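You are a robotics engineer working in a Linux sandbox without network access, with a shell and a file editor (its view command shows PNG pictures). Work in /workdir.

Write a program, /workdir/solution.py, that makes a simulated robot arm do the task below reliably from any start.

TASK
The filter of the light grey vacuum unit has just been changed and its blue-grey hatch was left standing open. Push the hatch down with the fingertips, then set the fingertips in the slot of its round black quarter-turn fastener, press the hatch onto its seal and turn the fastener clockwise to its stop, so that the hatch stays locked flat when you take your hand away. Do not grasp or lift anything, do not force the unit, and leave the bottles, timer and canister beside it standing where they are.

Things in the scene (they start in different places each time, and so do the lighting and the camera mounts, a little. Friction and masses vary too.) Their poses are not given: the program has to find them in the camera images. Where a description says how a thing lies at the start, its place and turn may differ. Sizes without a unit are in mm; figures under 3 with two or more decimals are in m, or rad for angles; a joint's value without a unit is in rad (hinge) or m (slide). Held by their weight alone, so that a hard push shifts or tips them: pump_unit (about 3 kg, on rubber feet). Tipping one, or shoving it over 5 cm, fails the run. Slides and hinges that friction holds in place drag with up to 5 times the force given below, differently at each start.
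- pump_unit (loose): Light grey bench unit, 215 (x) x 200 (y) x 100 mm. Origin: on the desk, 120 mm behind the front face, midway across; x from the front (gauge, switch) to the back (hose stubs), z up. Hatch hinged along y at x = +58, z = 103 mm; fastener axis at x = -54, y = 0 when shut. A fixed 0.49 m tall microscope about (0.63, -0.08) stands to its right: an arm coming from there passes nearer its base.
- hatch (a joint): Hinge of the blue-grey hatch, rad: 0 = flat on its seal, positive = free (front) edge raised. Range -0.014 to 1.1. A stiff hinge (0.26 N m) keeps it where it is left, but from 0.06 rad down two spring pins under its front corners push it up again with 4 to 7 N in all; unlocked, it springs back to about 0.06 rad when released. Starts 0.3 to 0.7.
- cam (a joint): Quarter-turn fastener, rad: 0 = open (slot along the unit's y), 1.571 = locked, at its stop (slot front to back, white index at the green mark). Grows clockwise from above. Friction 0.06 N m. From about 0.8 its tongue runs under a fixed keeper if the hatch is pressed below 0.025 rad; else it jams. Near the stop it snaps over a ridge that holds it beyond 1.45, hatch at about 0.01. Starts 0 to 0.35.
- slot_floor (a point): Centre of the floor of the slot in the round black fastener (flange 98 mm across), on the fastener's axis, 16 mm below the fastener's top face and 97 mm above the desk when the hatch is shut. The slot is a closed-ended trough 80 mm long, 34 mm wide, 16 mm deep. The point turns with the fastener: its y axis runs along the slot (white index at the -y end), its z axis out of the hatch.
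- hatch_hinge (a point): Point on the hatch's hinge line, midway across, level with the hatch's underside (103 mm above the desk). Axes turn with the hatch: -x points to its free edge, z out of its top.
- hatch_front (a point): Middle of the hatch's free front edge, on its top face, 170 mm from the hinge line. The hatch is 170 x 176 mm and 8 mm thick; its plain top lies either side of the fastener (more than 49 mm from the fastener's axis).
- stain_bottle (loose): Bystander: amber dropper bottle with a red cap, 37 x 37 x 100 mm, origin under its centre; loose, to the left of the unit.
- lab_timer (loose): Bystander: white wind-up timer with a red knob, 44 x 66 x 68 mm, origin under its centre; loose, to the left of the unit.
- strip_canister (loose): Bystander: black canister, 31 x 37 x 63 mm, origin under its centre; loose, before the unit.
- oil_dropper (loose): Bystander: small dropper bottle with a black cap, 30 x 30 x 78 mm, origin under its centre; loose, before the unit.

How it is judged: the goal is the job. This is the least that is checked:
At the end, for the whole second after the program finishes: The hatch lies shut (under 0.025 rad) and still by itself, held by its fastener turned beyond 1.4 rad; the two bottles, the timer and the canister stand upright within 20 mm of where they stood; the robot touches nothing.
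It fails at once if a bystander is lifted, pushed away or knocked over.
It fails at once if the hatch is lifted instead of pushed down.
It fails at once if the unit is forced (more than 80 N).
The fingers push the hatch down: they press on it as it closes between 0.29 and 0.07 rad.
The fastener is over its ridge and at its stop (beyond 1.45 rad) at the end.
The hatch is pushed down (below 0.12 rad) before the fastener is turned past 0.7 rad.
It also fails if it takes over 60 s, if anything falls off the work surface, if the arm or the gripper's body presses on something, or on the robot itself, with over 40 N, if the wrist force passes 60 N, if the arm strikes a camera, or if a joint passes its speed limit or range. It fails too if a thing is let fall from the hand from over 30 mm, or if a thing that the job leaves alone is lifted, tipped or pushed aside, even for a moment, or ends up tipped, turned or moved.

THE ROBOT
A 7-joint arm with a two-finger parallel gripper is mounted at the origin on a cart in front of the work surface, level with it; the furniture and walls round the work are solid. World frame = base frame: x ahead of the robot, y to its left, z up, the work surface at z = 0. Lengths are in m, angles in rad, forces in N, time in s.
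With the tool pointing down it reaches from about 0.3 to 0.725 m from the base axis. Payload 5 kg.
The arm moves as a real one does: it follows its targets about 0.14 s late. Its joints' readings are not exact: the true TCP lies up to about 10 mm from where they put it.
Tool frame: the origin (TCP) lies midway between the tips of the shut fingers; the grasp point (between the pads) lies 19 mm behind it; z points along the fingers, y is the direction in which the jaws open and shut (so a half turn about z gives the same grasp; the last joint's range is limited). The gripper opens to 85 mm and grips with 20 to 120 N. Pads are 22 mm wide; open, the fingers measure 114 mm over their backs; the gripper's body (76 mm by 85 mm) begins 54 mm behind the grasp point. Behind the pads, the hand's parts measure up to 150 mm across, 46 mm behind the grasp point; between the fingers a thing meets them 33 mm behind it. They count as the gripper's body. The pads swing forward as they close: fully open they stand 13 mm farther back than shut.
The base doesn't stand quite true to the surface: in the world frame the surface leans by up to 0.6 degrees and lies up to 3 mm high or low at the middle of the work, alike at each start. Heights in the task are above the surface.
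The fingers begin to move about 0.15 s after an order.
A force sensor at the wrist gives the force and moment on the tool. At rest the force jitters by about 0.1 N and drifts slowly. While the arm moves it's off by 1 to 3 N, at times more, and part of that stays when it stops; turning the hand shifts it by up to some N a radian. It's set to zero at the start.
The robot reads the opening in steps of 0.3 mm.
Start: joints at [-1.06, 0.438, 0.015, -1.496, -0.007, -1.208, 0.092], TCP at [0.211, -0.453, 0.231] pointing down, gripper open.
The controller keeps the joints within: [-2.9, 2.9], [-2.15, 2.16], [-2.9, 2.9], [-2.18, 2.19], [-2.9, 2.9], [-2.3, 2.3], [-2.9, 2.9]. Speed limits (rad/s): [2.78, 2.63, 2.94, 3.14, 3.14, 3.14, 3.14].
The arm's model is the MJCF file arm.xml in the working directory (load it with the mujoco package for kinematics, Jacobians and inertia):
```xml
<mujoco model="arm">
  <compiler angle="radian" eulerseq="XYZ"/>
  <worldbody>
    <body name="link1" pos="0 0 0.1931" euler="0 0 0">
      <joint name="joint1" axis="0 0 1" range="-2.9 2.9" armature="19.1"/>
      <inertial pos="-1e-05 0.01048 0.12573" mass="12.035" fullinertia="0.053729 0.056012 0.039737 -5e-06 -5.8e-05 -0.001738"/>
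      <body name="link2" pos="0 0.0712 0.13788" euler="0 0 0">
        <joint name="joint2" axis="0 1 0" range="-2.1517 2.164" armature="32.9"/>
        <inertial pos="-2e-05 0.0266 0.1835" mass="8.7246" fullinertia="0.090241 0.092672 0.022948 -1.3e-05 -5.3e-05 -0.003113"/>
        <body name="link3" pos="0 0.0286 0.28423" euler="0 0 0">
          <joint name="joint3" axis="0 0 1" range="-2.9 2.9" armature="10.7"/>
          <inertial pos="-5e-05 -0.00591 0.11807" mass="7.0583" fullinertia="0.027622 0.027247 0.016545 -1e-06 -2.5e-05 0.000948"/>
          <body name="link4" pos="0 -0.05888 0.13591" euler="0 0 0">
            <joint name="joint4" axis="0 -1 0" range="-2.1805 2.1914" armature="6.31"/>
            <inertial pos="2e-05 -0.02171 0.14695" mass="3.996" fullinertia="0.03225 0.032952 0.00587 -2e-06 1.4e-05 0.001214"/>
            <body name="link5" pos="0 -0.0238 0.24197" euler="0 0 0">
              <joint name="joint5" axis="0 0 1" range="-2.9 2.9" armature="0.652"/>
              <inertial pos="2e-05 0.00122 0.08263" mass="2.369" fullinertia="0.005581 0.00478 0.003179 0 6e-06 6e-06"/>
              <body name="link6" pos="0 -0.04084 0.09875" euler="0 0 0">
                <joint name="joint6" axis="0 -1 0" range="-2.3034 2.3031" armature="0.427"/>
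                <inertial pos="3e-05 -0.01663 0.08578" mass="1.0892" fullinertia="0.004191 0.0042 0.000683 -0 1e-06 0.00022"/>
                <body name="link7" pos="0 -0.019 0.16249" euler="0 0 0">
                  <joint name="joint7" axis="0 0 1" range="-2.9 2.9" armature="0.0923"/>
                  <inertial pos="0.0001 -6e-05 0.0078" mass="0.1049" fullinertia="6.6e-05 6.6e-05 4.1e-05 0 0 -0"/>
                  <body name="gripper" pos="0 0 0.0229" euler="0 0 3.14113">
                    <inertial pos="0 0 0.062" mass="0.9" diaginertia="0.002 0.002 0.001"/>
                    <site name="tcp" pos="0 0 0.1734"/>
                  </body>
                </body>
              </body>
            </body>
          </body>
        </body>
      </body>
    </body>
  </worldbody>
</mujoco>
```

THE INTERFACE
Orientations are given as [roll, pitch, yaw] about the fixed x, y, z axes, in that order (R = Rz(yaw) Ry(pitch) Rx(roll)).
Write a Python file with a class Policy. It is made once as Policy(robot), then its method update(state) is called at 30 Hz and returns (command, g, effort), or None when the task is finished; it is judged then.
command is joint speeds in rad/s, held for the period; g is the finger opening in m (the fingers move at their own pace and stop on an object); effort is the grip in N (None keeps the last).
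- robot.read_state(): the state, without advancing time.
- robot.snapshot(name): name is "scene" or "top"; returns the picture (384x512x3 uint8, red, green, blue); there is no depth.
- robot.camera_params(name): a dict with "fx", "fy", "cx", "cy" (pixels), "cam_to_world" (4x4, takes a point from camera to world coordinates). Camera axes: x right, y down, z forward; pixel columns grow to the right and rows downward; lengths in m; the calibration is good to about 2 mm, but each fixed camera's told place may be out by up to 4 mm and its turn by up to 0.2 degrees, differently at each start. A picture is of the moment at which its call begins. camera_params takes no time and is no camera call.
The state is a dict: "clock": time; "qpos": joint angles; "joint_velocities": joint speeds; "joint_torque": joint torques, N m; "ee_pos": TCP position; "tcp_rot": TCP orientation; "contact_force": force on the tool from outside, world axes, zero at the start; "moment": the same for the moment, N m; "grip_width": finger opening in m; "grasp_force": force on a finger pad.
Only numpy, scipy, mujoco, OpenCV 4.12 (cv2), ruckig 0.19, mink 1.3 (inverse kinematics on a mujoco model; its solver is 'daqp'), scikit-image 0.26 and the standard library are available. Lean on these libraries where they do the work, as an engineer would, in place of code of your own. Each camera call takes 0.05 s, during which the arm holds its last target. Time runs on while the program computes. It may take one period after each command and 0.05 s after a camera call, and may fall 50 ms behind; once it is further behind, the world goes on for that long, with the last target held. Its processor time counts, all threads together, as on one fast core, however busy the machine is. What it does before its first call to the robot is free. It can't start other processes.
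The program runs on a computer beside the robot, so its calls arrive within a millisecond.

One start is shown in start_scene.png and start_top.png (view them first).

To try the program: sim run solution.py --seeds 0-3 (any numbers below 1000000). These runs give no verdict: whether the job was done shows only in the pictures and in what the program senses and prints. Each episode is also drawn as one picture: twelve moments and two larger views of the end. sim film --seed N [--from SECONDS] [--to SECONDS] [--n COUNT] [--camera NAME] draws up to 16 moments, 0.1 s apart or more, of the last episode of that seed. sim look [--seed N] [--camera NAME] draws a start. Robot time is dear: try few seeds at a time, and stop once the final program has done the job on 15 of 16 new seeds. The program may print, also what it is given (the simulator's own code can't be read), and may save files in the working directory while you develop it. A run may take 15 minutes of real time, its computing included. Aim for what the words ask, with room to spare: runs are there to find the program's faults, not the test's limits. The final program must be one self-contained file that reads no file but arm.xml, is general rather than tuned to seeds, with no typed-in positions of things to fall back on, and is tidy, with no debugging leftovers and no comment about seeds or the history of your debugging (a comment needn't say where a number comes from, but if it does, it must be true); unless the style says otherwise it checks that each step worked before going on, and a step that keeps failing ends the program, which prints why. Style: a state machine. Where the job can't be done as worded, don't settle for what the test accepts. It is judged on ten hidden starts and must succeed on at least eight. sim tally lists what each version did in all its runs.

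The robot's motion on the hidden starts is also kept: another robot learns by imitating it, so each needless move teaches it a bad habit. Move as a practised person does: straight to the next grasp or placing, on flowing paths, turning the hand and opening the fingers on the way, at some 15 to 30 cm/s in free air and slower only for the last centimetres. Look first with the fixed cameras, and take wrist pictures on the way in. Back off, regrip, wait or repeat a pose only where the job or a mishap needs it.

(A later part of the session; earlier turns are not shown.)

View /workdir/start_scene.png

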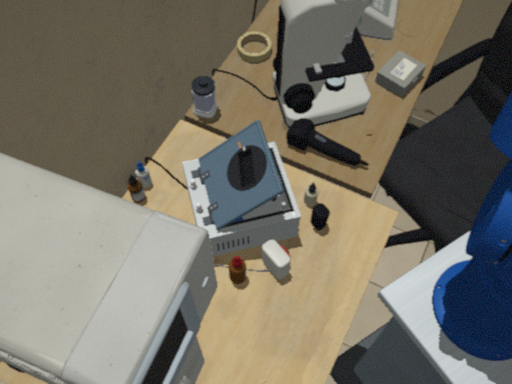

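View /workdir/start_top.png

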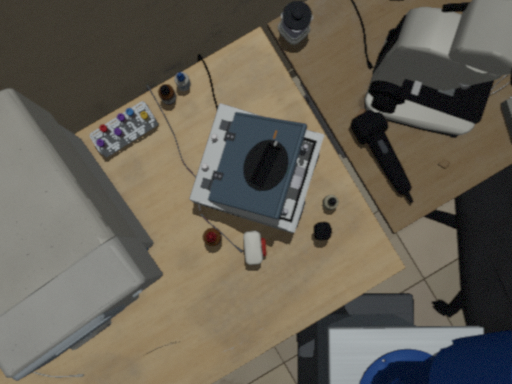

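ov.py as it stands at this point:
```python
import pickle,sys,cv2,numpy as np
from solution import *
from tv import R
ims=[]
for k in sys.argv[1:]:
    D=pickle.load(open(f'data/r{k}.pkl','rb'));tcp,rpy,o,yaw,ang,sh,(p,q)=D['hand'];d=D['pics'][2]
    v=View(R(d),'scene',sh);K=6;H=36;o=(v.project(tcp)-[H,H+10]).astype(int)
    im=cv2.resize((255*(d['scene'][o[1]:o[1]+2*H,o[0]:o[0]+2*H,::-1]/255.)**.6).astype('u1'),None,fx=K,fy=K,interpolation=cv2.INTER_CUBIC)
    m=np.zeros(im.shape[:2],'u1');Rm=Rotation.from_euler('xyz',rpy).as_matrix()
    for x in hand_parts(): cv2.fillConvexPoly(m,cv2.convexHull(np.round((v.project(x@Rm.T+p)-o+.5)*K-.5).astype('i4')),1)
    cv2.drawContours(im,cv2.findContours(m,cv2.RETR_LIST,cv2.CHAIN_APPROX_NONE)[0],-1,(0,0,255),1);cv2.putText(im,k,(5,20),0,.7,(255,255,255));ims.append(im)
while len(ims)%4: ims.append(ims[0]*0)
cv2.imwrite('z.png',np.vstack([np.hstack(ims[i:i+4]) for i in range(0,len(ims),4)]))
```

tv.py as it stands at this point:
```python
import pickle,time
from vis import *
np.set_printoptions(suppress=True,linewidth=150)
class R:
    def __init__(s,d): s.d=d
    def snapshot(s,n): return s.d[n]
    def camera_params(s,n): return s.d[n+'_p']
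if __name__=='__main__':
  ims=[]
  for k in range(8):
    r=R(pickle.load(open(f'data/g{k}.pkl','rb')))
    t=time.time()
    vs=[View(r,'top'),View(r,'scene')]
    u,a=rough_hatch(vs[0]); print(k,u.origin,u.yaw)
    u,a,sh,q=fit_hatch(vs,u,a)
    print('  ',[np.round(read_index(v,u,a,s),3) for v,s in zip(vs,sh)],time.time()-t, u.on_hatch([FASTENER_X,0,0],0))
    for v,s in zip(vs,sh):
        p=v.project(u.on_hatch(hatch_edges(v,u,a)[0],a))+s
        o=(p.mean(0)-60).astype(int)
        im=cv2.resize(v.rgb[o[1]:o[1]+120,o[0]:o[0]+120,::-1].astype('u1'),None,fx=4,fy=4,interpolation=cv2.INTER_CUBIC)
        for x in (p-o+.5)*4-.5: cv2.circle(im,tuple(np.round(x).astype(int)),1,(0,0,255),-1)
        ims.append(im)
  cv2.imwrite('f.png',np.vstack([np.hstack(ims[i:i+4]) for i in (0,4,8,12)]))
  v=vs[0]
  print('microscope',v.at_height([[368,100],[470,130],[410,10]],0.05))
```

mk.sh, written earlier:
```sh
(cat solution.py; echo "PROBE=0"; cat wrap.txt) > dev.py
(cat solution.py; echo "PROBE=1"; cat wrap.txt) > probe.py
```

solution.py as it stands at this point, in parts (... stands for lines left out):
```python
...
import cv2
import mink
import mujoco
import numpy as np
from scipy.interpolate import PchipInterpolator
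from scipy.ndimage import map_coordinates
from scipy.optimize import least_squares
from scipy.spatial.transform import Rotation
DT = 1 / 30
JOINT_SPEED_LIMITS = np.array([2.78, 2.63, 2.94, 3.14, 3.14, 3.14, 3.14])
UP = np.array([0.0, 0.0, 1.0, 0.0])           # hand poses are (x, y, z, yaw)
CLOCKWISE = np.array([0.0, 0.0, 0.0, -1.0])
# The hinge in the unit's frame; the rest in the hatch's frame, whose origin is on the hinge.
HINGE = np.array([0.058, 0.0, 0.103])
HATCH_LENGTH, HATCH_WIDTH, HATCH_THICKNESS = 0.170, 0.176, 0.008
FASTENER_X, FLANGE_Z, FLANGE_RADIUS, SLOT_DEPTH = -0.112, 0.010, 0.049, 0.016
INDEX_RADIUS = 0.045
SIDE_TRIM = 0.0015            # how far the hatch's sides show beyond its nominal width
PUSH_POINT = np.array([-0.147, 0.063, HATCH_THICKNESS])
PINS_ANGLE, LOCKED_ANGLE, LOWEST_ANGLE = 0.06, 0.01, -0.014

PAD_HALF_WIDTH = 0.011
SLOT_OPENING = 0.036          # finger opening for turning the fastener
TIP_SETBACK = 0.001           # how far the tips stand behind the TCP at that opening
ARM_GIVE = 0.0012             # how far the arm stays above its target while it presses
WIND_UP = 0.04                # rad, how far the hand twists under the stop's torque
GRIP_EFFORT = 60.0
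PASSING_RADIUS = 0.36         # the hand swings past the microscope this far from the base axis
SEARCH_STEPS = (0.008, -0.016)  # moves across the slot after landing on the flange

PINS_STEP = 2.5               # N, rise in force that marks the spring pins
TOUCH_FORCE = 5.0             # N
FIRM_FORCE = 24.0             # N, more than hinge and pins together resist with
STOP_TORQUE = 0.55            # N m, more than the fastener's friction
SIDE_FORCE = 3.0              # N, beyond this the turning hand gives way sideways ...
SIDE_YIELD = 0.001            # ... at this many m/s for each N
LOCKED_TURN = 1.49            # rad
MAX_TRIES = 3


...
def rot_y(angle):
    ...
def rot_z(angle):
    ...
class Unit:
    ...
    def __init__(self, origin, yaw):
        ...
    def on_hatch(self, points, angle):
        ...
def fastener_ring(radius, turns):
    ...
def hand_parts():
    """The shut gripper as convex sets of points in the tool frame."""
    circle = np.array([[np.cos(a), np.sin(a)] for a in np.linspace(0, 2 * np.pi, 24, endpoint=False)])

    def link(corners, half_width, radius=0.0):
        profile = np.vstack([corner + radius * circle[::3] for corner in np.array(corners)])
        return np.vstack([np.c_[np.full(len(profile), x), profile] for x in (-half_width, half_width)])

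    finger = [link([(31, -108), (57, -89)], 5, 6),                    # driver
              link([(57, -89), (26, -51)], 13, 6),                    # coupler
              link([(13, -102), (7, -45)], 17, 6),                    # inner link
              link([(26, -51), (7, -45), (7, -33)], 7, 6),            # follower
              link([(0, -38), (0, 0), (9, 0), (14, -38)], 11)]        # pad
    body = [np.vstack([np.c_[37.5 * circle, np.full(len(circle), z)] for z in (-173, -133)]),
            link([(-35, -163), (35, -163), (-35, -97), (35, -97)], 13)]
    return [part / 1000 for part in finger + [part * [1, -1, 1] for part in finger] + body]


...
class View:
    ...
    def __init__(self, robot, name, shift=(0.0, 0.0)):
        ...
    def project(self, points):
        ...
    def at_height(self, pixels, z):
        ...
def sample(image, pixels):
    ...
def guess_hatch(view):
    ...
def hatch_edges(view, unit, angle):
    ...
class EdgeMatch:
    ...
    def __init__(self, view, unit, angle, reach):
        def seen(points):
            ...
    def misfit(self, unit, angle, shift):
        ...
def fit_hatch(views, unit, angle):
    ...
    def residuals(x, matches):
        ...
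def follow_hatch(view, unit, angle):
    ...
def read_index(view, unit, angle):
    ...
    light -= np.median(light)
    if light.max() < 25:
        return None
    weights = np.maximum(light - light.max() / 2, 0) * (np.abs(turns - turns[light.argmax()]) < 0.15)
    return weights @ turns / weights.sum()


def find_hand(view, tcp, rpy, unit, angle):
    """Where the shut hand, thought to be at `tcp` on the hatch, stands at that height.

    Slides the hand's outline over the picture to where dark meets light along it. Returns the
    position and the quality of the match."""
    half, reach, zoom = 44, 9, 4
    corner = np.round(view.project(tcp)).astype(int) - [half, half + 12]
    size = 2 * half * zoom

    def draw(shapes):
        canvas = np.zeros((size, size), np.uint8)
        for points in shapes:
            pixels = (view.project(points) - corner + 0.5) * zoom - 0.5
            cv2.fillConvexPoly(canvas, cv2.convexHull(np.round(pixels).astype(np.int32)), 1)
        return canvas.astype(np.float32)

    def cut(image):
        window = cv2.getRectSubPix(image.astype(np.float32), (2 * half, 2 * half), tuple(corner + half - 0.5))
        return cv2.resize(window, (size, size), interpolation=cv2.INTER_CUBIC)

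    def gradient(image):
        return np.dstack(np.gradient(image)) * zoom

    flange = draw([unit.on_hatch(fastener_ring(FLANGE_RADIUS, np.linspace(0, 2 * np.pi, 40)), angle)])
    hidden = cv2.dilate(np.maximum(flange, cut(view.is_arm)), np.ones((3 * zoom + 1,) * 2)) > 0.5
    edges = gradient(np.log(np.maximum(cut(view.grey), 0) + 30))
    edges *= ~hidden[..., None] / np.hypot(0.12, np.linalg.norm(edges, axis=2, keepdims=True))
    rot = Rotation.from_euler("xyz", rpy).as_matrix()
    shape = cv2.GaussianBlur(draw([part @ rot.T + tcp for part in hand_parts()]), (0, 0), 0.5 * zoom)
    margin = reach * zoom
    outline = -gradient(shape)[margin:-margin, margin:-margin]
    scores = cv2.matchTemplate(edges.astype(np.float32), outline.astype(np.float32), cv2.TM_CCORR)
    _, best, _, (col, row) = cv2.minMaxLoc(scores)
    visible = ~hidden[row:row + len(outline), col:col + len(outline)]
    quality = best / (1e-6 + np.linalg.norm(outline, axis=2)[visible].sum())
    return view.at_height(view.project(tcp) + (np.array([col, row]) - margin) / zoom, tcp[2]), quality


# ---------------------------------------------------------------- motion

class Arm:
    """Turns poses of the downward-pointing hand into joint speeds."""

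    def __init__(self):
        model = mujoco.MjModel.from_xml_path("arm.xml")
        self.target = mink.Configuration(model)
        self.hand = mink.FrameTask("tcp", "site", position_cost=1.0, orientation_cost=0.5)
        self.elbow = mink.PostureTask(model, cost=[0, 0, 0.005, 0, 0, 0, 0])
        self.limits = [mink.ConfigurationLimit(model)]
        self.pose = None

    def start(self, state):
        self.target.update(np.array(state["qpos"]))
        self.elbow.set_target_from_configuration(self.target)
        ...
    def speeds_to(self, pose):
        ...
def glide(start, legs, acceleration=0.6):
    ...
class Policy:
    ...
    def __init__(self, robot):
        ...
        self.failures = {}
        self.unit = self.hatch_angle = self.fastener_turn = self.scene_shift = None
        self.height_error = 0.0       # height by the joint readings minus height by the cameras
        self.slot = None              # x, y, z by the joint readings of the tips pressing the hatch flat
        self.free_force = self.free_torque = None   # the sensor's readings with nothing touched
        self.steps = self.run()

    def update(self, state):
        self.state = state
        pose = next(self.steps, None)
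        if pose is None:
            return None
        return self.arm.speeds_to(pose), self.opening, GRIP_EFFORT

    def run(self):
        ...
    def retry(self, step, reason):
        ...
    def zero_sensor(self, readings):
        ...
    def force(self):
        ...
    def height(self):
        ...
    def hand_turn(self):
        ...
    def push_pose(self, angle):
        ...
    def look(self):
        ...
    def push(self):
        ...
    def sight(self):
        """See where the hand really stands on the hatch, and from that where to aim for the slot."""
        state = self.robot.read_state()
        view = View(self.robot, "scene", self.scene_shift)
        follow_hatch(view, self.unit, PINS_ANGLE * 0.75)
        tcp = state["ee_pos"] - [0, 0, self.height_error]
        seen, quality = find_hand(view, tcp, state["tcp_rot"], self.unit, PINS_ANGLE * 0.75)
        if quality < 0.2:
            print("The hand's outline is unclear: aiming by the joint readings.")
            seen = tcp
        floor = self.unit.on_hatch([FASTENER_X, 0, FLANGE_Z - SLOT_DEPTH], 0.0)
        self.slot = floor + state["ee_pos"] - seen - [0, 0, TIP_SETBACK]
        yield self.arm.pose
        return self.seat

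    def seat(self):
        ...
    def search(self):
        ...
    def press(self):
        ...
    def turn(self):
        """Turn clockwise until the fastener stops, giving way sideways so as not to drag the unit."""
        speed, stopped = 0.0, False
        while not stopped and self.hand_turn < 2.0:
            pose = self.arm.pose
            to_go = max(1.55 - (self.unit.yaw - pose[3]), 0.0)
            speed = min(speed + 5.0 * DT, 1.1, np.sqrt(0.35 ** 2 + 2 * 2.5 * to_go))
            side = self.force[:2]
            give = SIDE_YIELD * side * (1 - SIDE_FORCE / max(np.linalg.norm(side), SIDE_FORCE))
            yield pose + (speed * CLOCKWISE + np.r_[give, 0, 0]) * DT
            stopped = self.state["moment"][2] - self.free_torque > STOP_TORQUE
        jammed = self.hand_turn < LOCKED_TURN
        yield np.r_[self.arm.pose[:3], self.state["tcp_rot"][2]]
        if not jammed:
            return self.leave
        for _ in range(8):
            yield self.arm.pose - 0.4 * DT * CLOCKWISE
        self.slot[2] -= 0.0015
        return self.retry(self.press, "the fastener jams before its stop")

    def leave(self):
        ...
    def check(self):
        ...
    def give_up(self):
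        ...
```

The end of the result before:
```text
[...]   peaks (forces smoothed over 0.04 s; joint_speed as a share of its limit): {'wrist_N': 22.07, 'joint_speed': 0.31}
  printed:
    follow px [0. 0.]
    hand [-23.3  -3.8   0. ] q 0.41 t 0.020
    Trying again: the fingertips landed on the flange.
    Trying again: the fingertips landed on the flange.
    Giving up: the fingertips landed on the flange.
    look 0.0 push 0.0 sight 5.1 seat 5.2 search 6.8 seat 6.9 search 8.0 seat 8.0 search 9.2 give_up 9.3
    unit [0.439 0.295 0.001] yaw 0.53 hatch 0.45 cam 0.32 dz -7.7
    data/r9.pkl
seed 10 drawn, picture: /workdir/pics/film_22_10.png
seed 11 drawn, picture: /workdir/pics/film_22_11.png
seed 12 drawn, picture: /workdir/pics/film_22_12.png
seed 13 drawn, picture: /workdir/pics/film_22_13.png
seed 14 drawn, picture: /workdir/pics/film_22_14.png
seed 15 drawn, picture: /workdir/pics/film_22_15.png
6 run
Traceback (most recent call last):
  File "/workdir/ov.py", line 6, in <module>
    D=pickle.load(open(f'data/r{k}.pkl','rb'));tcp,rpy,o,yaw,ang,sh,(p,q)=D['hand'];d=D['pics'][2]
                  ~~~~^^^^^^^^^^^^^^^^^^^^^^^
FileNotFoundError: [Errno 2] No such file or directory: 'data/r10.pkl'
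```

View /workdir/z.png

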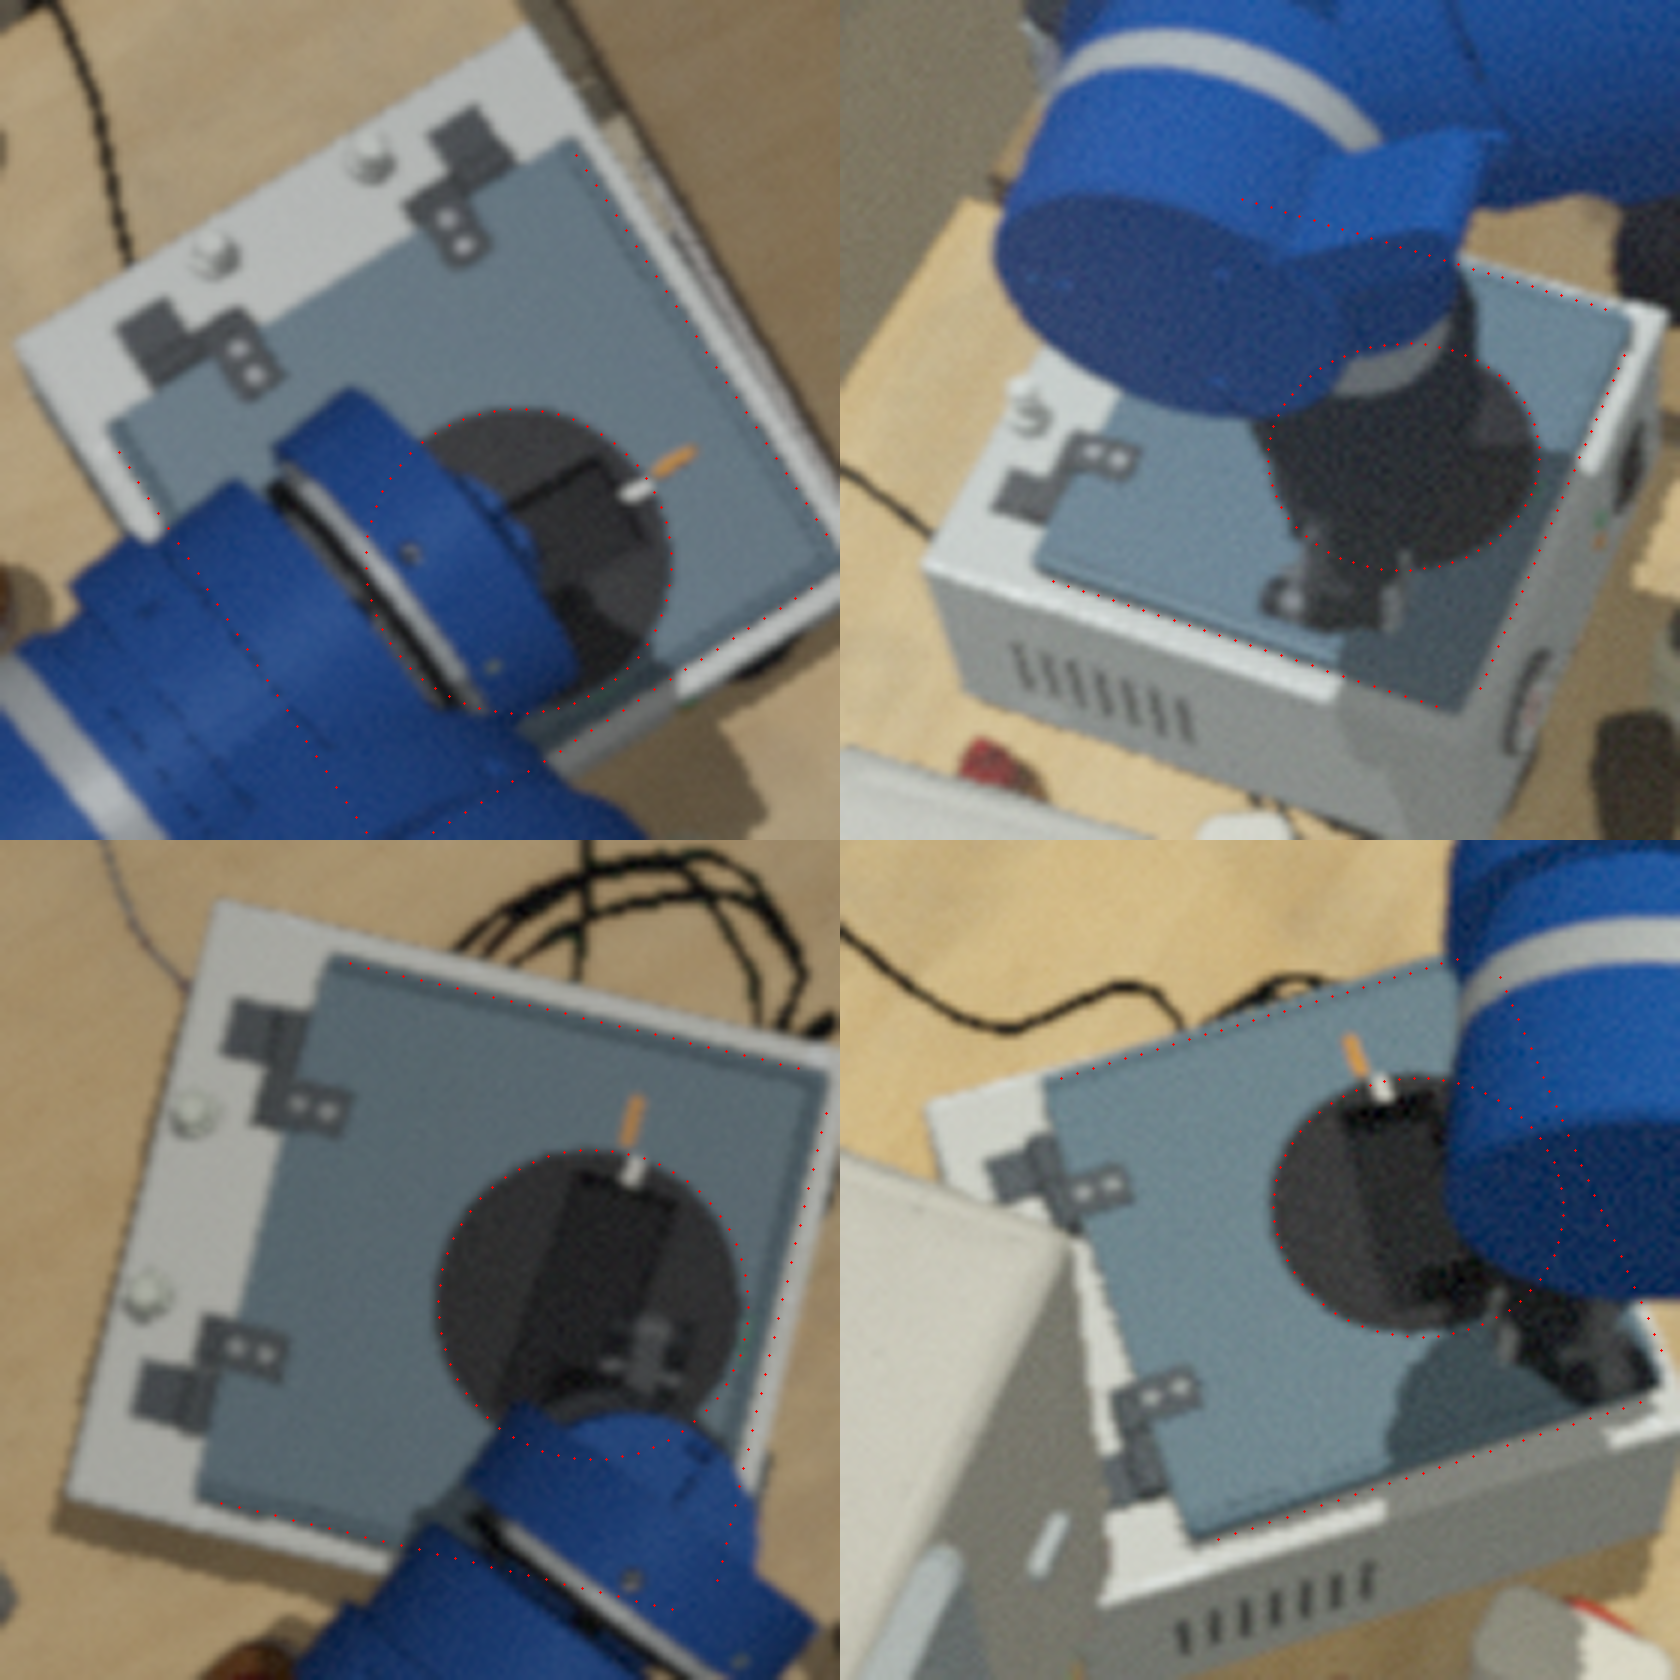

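```bash
cd /workdir; python ov.py 2 3 4 5 6 7 8 9
```

View /workdir/z.png

View /workdir/pics/film_22_13.png

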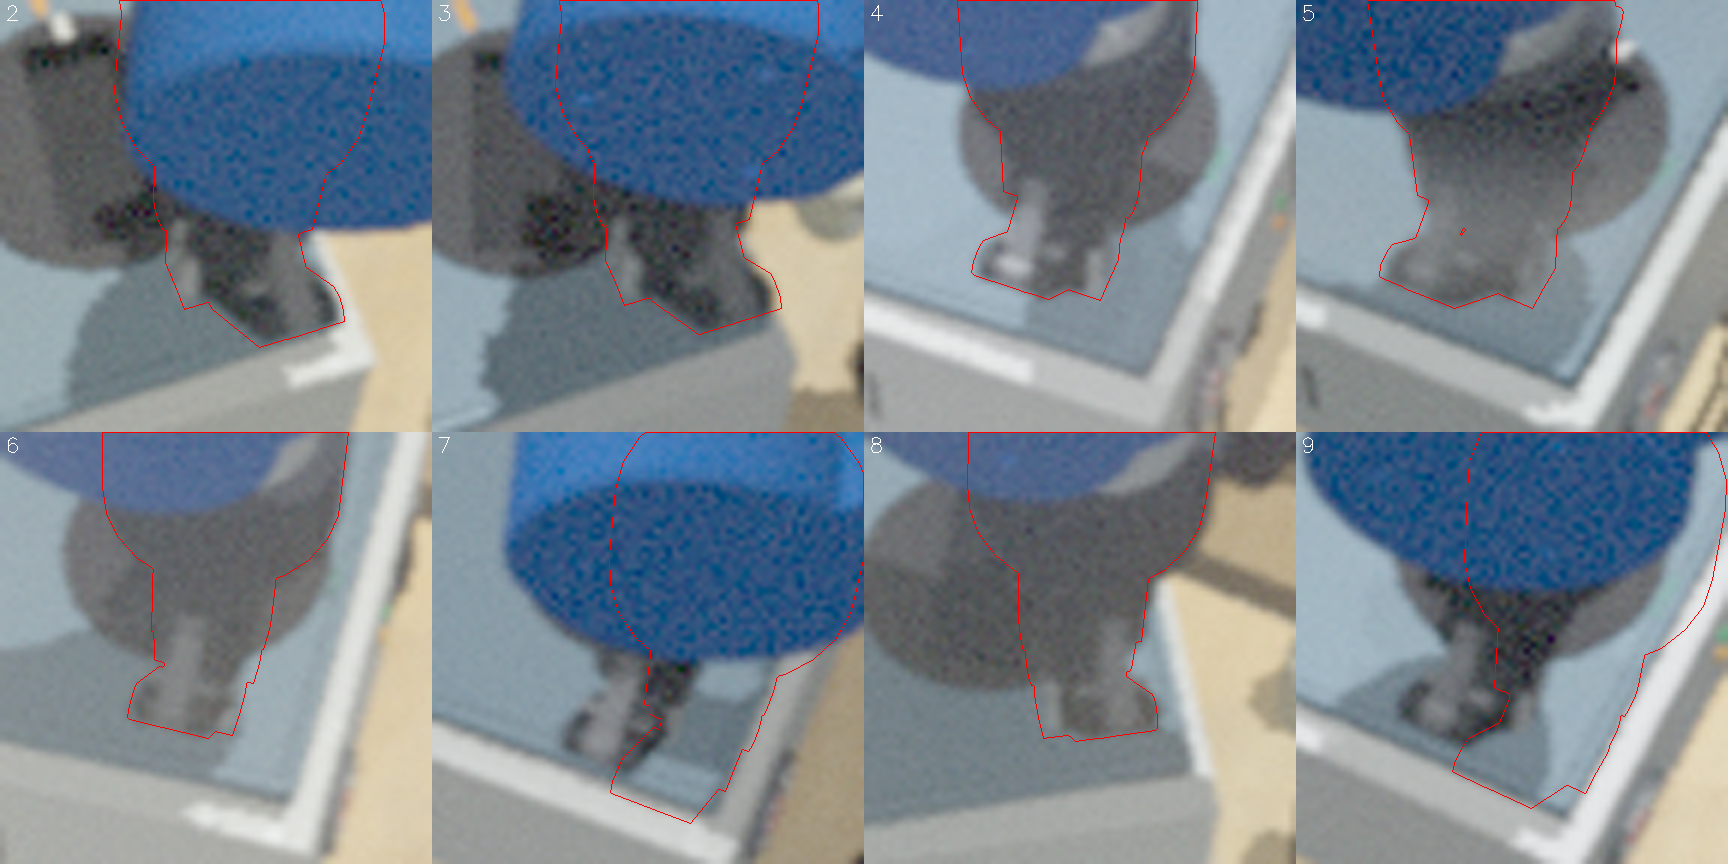

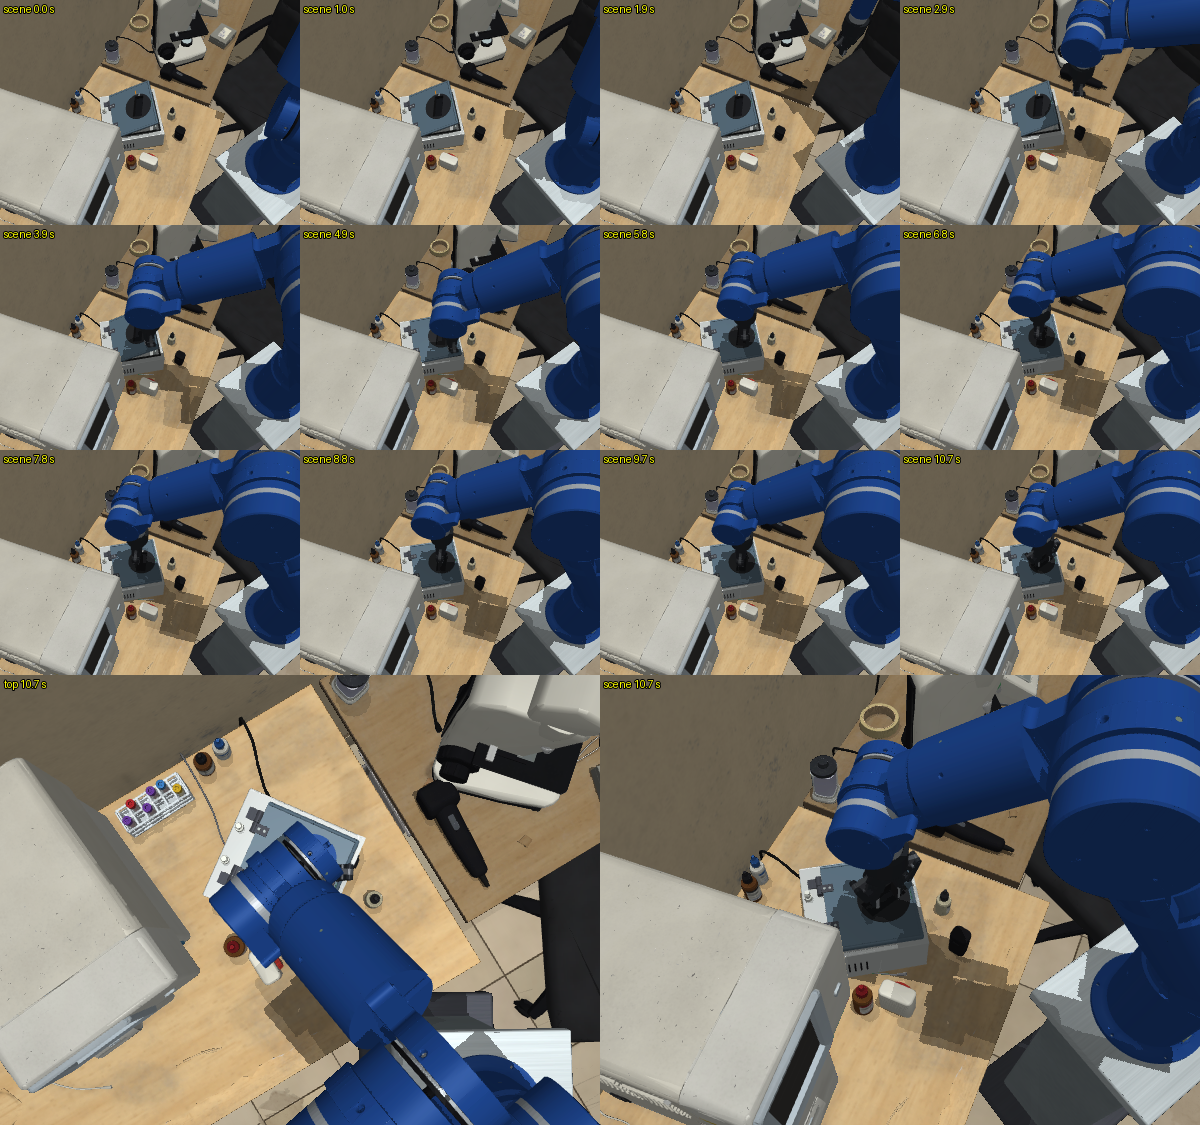

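```bash
cd /workdir; cat > cue.py <<'E'
import pickle,sys,cv2,numpy as np
from solution import *
from tv import R
rows=[[],[],[]]
for k in range(2,10):
    D=pickle.load(open(f'data/r{k}.pkl','rb'));tcp,rpy,o,yaw,ang,sh,(p,q)=D['hand'];d=D['pics'][2]
    v=View(R(d),'scene',sh);K=5;H=24;o=(v.project(tcp)-[H,H+5]).astype(int)
    r,g,b=v.planes
    for row,im in zip(rows,(v.grey*1.5,v.blueness*1500+50,(((b+g)/2-r)*7+40))):
        row.append(cv2.resize(np.clip(im[o[1]:o[1]+2*H,o[0]:o[0]+2*H],0,255).astype('u1'),None,fx=K,fy=K,interpolation=cv2.INTER_CUBIC))
cv2.imwrite('z.png',np.vstack([np.hstack(r) for r in rows]))
E
python cue.py
```

View /workdir/z.png

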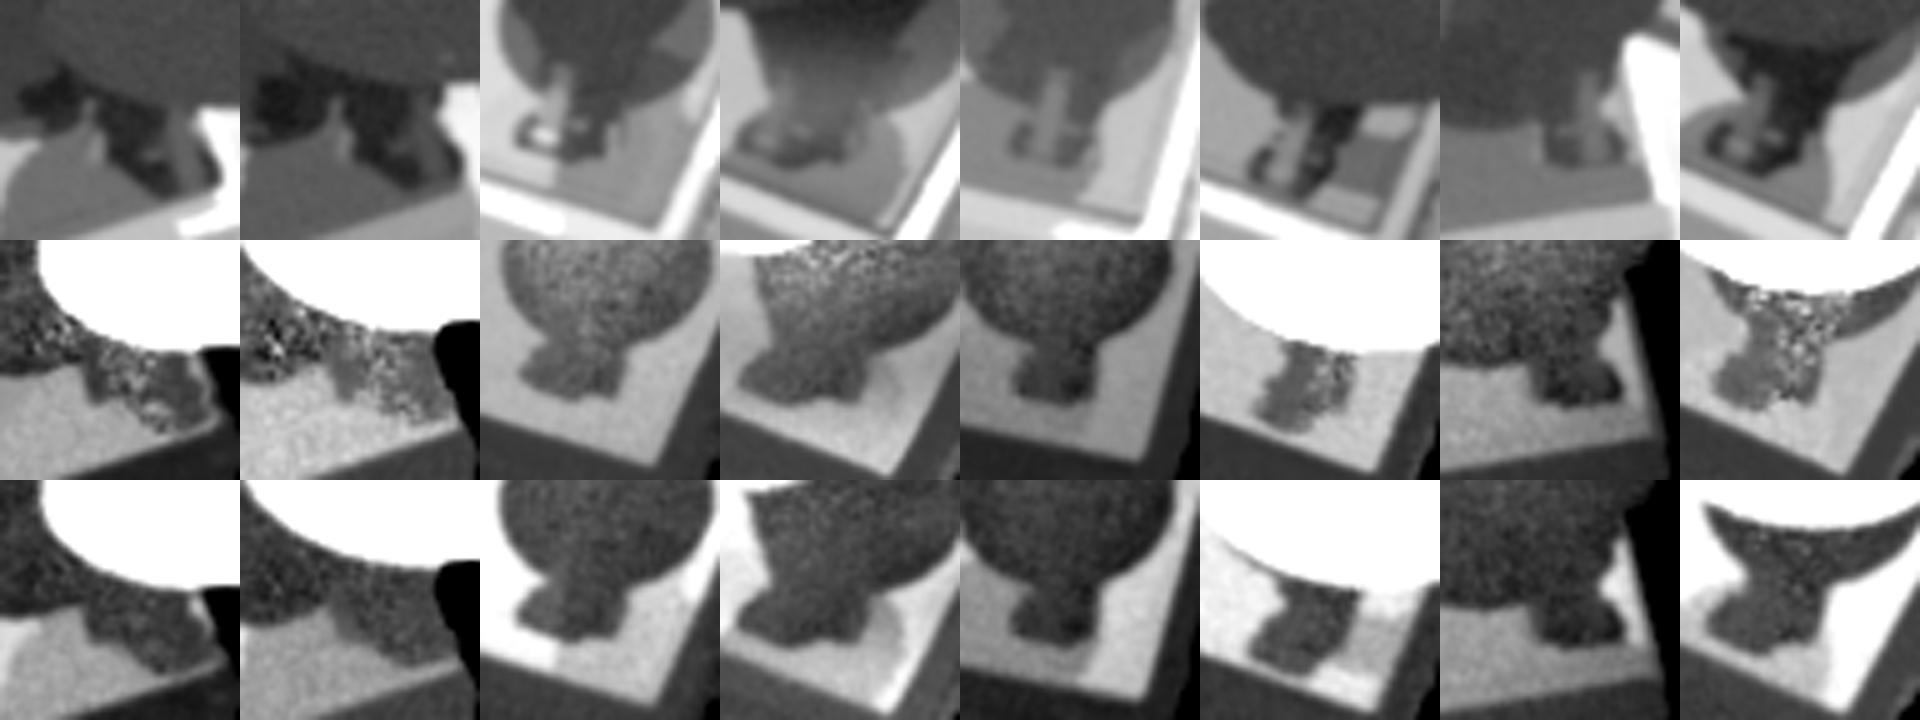

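```bash
cd /workdir; python - <<'E'
s=open('solution.py').read()
def rep(a,b):
    global s
    assert s.count(a)==1,a
    s=s.replace(a,b)
a=s.index('def find_hand');b=s.index('# ---------------------------------------------------------------- motion')
s=s[:a]+'''def find_hand(view, tcp, rpy, unit, angle):
    """Where the shut hand, thought to be at `tcp` on the hatch, stands at that height; None if unclear.

    The paint keeps its tint in shadow and the hand has none, so the hand's silhouette is slid
    over the hatch to where it covers the most untinted and the least tinted area."""
    half, reach, zoom = 36, 7, 4
    corner = np.round(view.project(tcp)).astype(int) - half
    size, margin = 2 * half * zoom, reach * zoom

    def draw(shapes):
        canvas = np.zeros((size, size), np.uint8)
        for points in shapes:
            pixels = (view.project(points) - corner + 0.5) * zoom - 0.5
            cv2.fillConvexPoly(canvas, cv2.convexHull(np.round(pixels).astype(np.int32)), 1)
        return canvas > 0

    def cut(image):
        window = cv2.getRectSubPix(image.astype(np.float32), (2 * half, 2 * half), tuple(corner + half - 0.5))
        return cv2.resize(window, (size, size))

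    def grow(mask, pixels):
        return cv2.dilate(mask.astype(np.uint8), np.ones((2 * pixels * zoom + 1,) * 2, np.uint8)) > 0

    top = [[x, y * HATCH_WIDTH / 2, HATCH_THICKNESS] for x in (0, -HATCH_LENGTH) for y in (-1, 1)]
    flange = draw([unit.on_hatch(fastener_ring(FLANGE_RADIUS, np.linspace(0, 2 * np.pi, 40)), angle)])
    arm = grow(cut(view.is_arm) > 0.5, 1)
    usable = ~grow(flange | ~draw([unit.on_hatch(top, angle)]), 1) & ~arm
    rot = Rotation.from_euler("xyz", rpy).as_matrix()
    hand = draw([part @ rot.T + tcp for part in hand_parts()])
    on_hand, beside_hand = usable & hand, usable & grow(hand, 9) & ~grow(hand, 3)
    if min(on_hand.sum(), beside_hand.sum()) < 30 * zoom ** 2:
        return None
    red, green, blue = view.planes
    tint = cut((green + blue) / 2 - red)
    hand_tint, shade_tint = np.percentile(tint[on_hand], 30), np.percentile(tint[beside_hand], 30)
    if shade_tint < hand_tint + 4:
        return None
    evidence = usable * np.clip(1 - 2 * (tint - hand_tint) / (shade_tint - hand_tint), -1, 1)
    scores = cv2.matchTemplate(evidence.astype(np.float32),
                               hand[margin:-margin, margin:-margin].astype(np.float32), cv2.TM_CCORR)
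    _, best, _, place = cv2.minMaxLoc(cv2.GaussianBlur(scores, (0, 0), 1.0))
    offset = (np.array(place) - margin) / zoom
    print('   Q',round(best/evidence[evidence>0].sum(),2),round(hand_tint,1),round(shade_tint,1),on_hand.sum()//16)
    if best < 0.6 * evidence[evidence > 0].sum() or np.abs(offset).max() >= reach:
        return None
    return view.at_height(view.project(tcp) + offset, tcp[2])


'''+s[b:]
rep('''        seen, quality = find_hand(view, tcp, state["tcp_rot"], self.unit, PINS_ANGLE * 0.75)
        if quality < 0.2:
''','''        seen = find_hand(view, tcp, state["tcp_rot"], self.unit, SIGHTED_ANGLE)
        if seen is None:
''')
rep("follow_hatch(view, self.unit, PINS_ANGLE * 0.75)","follow_hatch(view, self.unit, SIGHTED_ANGLE)")
rep("PINS_ANGLE, LOCKED_ANGLE, LOWEST_ANGLE = 0.06, 0.01, -0.014","PINS_ANGLE, SIGHTED_ANGLE, LOCKED_ANGLE, LOWEST_ANGLE = 0.06, 0.045, 0.01, -0.014")
a=s.index('        speed, stopped = 0.0, False');b=s.index('        for _ in range(8):\n            yield self.arm.pose - 0.4')
s=s[:a]+'''        speed, stopped, binding = 0.0, False, False
        while not (stopped or binding) and self.hand_turn < 2.0:
            pose, side = self.arm.pose, np.linalg.norm(self.force[:2])
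            to_go = max(1.55 - (self.unit.yaw - pose[3]), 0.0)
            speed = min(speed + 5.0 * DT, np.sqrt(0.35 ** 2 + 2 * 2.5 * to_go),
                        np.interp(side, [12.0, 20.0], [1.1, 0.1]))
            give = SIDE_YIELD * self.force[:2] * (1 - SIDE_FORCE / max(side, SIDE_FORCE))
            yield pose + (speed * CLOCKWISE + np.r_[give, 0, 0]) * DT
            stopped = self.state["moment"][2] - self.free_torque > STOP_TORQUE
            binding = np.linalg.norm(self.force) > BINDING_FORCE
        jammed = stopped and self.hand_turn < LOCKED_TURN
        self.slot[:2] = self.arm.pose[:2]
        if binding:
            print("The fingertips bind in the slot.")
            self.slot[2] += 0.001
        yield np.r_[self.arm.pose[:3], self.state["tcp_rot"][2]]
        if binding or not jammed:
            return self.leave
'''+s[b:]
rep("STOP_TORQUE =","BINDING_FORCE = 36.0          # N, the turn is broken off beyond this\nSTOP_TORQUE =")
open('solution.py','w').write(s)
s=open('ov.py').read()
s=s.replace("sh,(p,q)=D['hand']","sh,p0=D['hand']").replace("K=6;H=36;","u=Unit(o,yaw);p=find_hand(v,tcp,rpy,u,ang);print(k,None if p is None else ((p-tcp)*1000).round(1));p=tcp if p is None else p;K=6;H=36;")
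open('ov.py','w').write(s)
E
python ov.py 2 3 4 5 6 7 8 9
```

View /workdir/z.png

```text
   Q 0.98 2.7 17.0 312
2 [7.3 3.3 0. ]
   Q 0.99 3.9 16.2 353
3 [ 5.7 -2.6  0. ]
   Q 0.95 4.9 27.4 242
4 [ 3.9 -2.1 -0. ]
   Q 0.97 4.3 25.2 302
5 [ 0.4 -1.5 -0. ]
   Q 0.88 1.7 15.3 231
6 [5.3 2.9 0. ]
   Q 0.9 4.9 23.7 292
7 [ 0.2 -0.7  0. ]
   Q 0.85 0.9 14.1 335
8 [ 4.7  5.1 -0. ]
   Q 0.97 5.1 30.3 295
9 [4.2 3.3 0. ]
```

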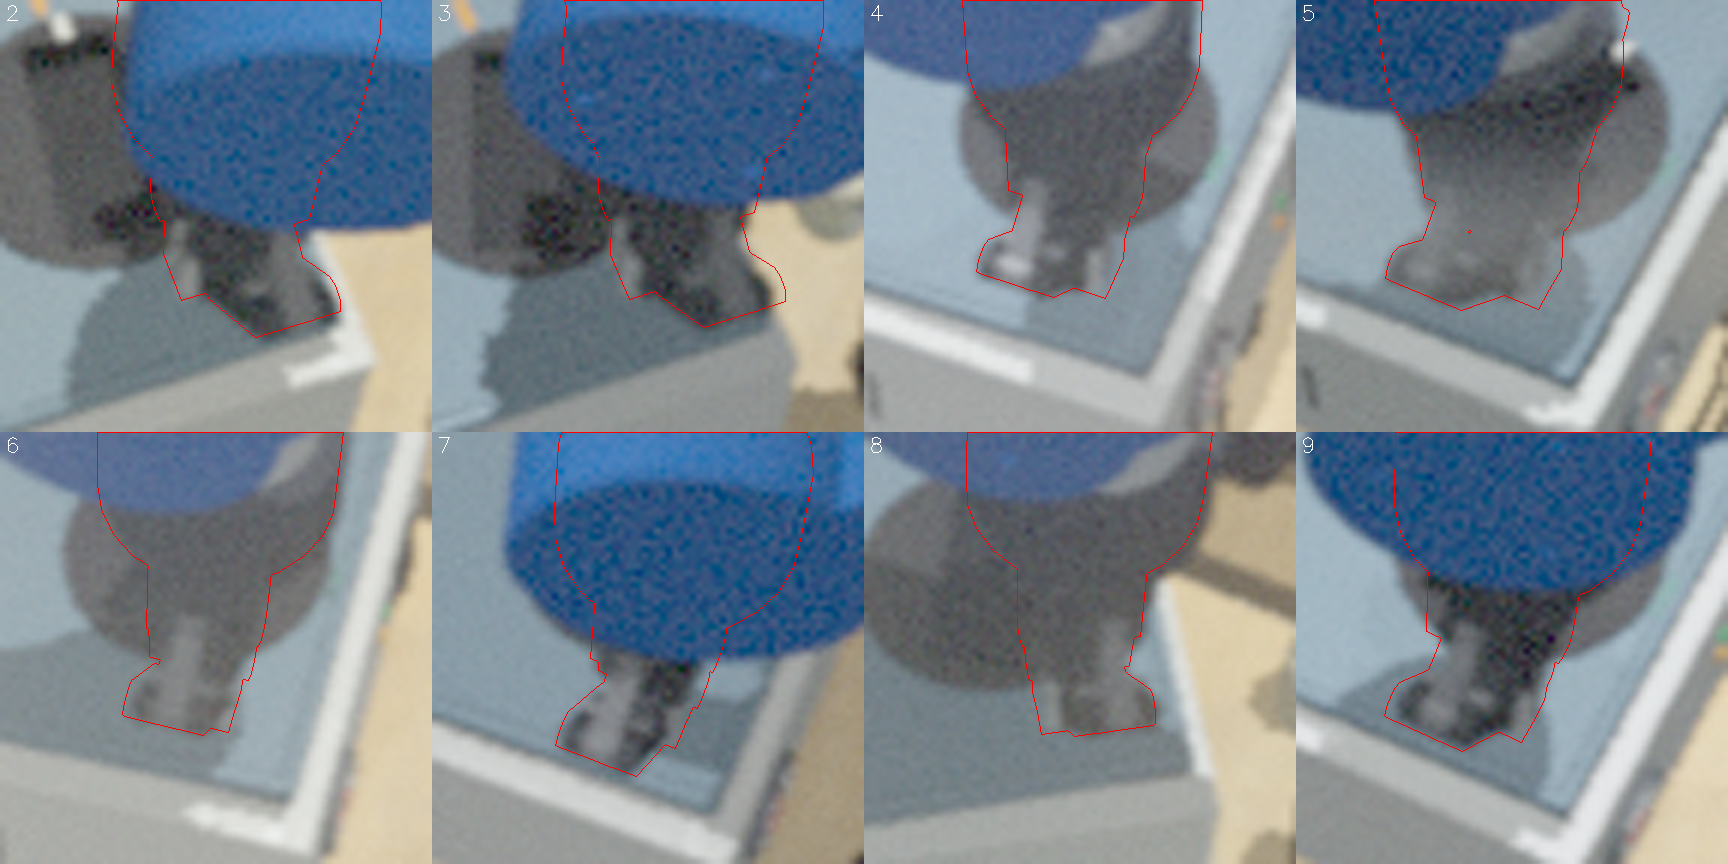

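```bash
cd /workdir; cat > fw.py <<'E'
import pickle,numpy as np,re
from tv import R
src=open('solution.py').read()
src=re.sub(r"    print\('   Q'.*\n","    global Q; Q=best/evidence[evidence>0].sum()\n",src)
src=src.replace("(26, -51)], 13, 6)","(26, -51)], X[0], X[1])").replace("(7, -45)], 17, 6)","(7, -45)], X[2], 6)").replace("(14, -38)], 11)","(14, -38)], X[3])").replace("(57, -89)], 5, 6)","(57, -89)], 5, X[1])").replace("(0, 0), (9, 0)","(0, X[4]), (9, X[4])")
G={};exec(src,G)
Ds=[]
for k in range(2,10):
    D=pickle.load(open(f'data/r{k}.pkl','rb'));tcp,rpy,o,yaw,ang,sh,p0=D['hand']
    Ds.append((G['View'](R(D['pics'][2]),'scene',sh),tcp,rpy,G['Unit'](o,yaw),ang))
def f(X):
    G['X']=X;q=[];ps=[]
    for d in Ds: ps.append((G['find_hand'](*d)-d[1])[:2]*1000);q.append(G['Q'])
    return np.mean(q),np.round(ps,1)
X=np.array([13,6,17,11,0.]);b=f(X)[0]
for it in range(5):
  for i in range(5):
    for s in (-1,1):
        Y=X.copy();Y[i]+=s*(.5 if i!=2 else 1);c=f(Y)[0]
        if c>b: X,b=Y,c
print(X,b,f(X)[1].T)
E
python fw.py
```

```text
[11.5  6.  12.   8.5 -1.5] 0.9712153 [[ 7.4  6.6  3.9  0.7  4.2 -0.1  3.9  3.3]
 [ 4.5 -0.1 -2.1 -1.1  2.3 -1.2  5.   2. ]]
```

```bash
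cd /workdir; python - <<'E'
import re
s=open('solution.py').read()
s=re.sub(r"    print\('   Q'.*\n","",s)
s=s.replace("(26, -51)], 13, 6)  ","(26, -51)], 11.5, 6)").replace("(7, -45)], 17, 6)","(7, -45)], 13, 6)").replace("[(0, -38), (0, 0), (9, 0), (14, -38)], 11)] ","[(0, -38), (0, -1), (9, -1), (14, -38)], 9)]")
s=s.replace('"""The shut gripper as convex sets of points in the tool frame."""','"""The shut gripper as it shows in a picture: convex sets of points in the tool frame."""')
open('solution.py','w').write(s)
s=open('wrap.txt').read()
s=s.replace("print('hand',((r[0]-tcp)*1000).round(1),'q %.2f'%r[1],","print('hand',None if r is None else ((r-tcp)*1000).round(1),")
s=s.replace("if PROBE and s.tag=='turn': yield from s.probe(); break","if PROBE and s.tag=='turn': yield from s.probe(); s.tag='turn'")
a=s.index("    def probe");b=s.index("    def update")
s=s[:a]+'''    def probe(s):
        s.tag='probe';home=s.arm.pose.copy();c=home+.0115*UP
        for p in glide(home,[(c,.08)]): yield p
        for i in range(14): yield c
        for ax,L in ((0,.012),(1,.02)):
            d=np.r_[rot_z(c[3])[:,ax],0];hit=[]
            for sg in (1,-1):
                f0=s.state['contact_force'];h=np.nan
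                for p in glide(c,[(c+sg*L*d,.012)]):
                    if -(s.state['contact_force']-f0)@d[:3]*sg>4.5: h=(s.state['ee_pos']-s.slot)@d[:3]*1000;break
                    yield p
                hit.append(h)
                for p in glide(s.arm.pose,[(c,.06)]): yield p
                for i in range(10): yield c
            print('axis',ax,'walls',np.round(hit,1),'centre %.1f'%np.mean(hit))
        for p in glide(c,[(home,.03)]): yield p
        for i in range(8): yield home
'''+s[b:]
open('wrap.txt','w').write(s)
E
sh mk.sh; sim run probe.py --seeds 11,13
```

```text
seed 11: ran (20.98 s, 0.05 s of it while the program computed)
  peaks (forces smoothed over 0.04 s; joint_speed as a share of its limit): {'wrist_N': 17.82, 'joint_speed': 0.35}
  printed:
    follow px [0. 0.]
    hand [-0.3 -1.6  0. ] t 0.004
    turn start: z-slot 0.5 Fz 13.1
    axis 0 walls [ 7.9 -5.7] centre 1.1
    axis 1 walls [ 12.4 -18.5] centre -3.1
    hand_turn 1.78 yielded [0. 0.]
    follow px [-0.1 -0.4]
    Locked: the index stands at 1.55 rad.
    look 0.0 push 0.0 sight 5.7 seat 5.7 press 7.7 turn 7.8 leave 18.6 check 19.6
    unit [0.413 0.327 0.001] yaw 0.63 hatch 0.71 cam 0.06 dz -7.1
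    side max 12.5  Fz -6.5..14.1  Mz max 0.71
    data/r11.pkl
seed 13: ran (20.25 s, 0.08 s of it while the program computed)
  peaks (forces smoothed over 0.04 s; joint_speed as a share of its limit): {'wrist_N': 15.77, 'joint_speed': 0.35}
  printed:
    follow px [-0.8 -0.5]
    hand [3.7 2.3 0. ] t 0.007
    turn start: z-slot 0.8 Fz 13.0
    axis 0 walls [ 8.4 -4.7] centre 1.9
    axis 1 walls [ 16.2 -14.7] centre 0.7
    hand_turn 1.81 yielded [0. 0.]
    follow px [-0.7 -0.1]
    Locked: the index stands at 1.57 rad.
    look 0.0 push 0.0 sight 5.0 seat 5.1 press 7.1 turn 7.1 leave 17.9 check 18.9
    unit [0.445 0.359 0.001] yaw 1.14 hatch 0.42 cam 0.27 dz -7.8
    side max 9.2  Fz -1.7..14.3  Mz max 0.77
    data/r10.pkl
seed 11 drawn, picture: /workdir/pics/film_24_11.png
seed 13 drawn, picture: /workdir/pics/film_24_13.png
2 run
```

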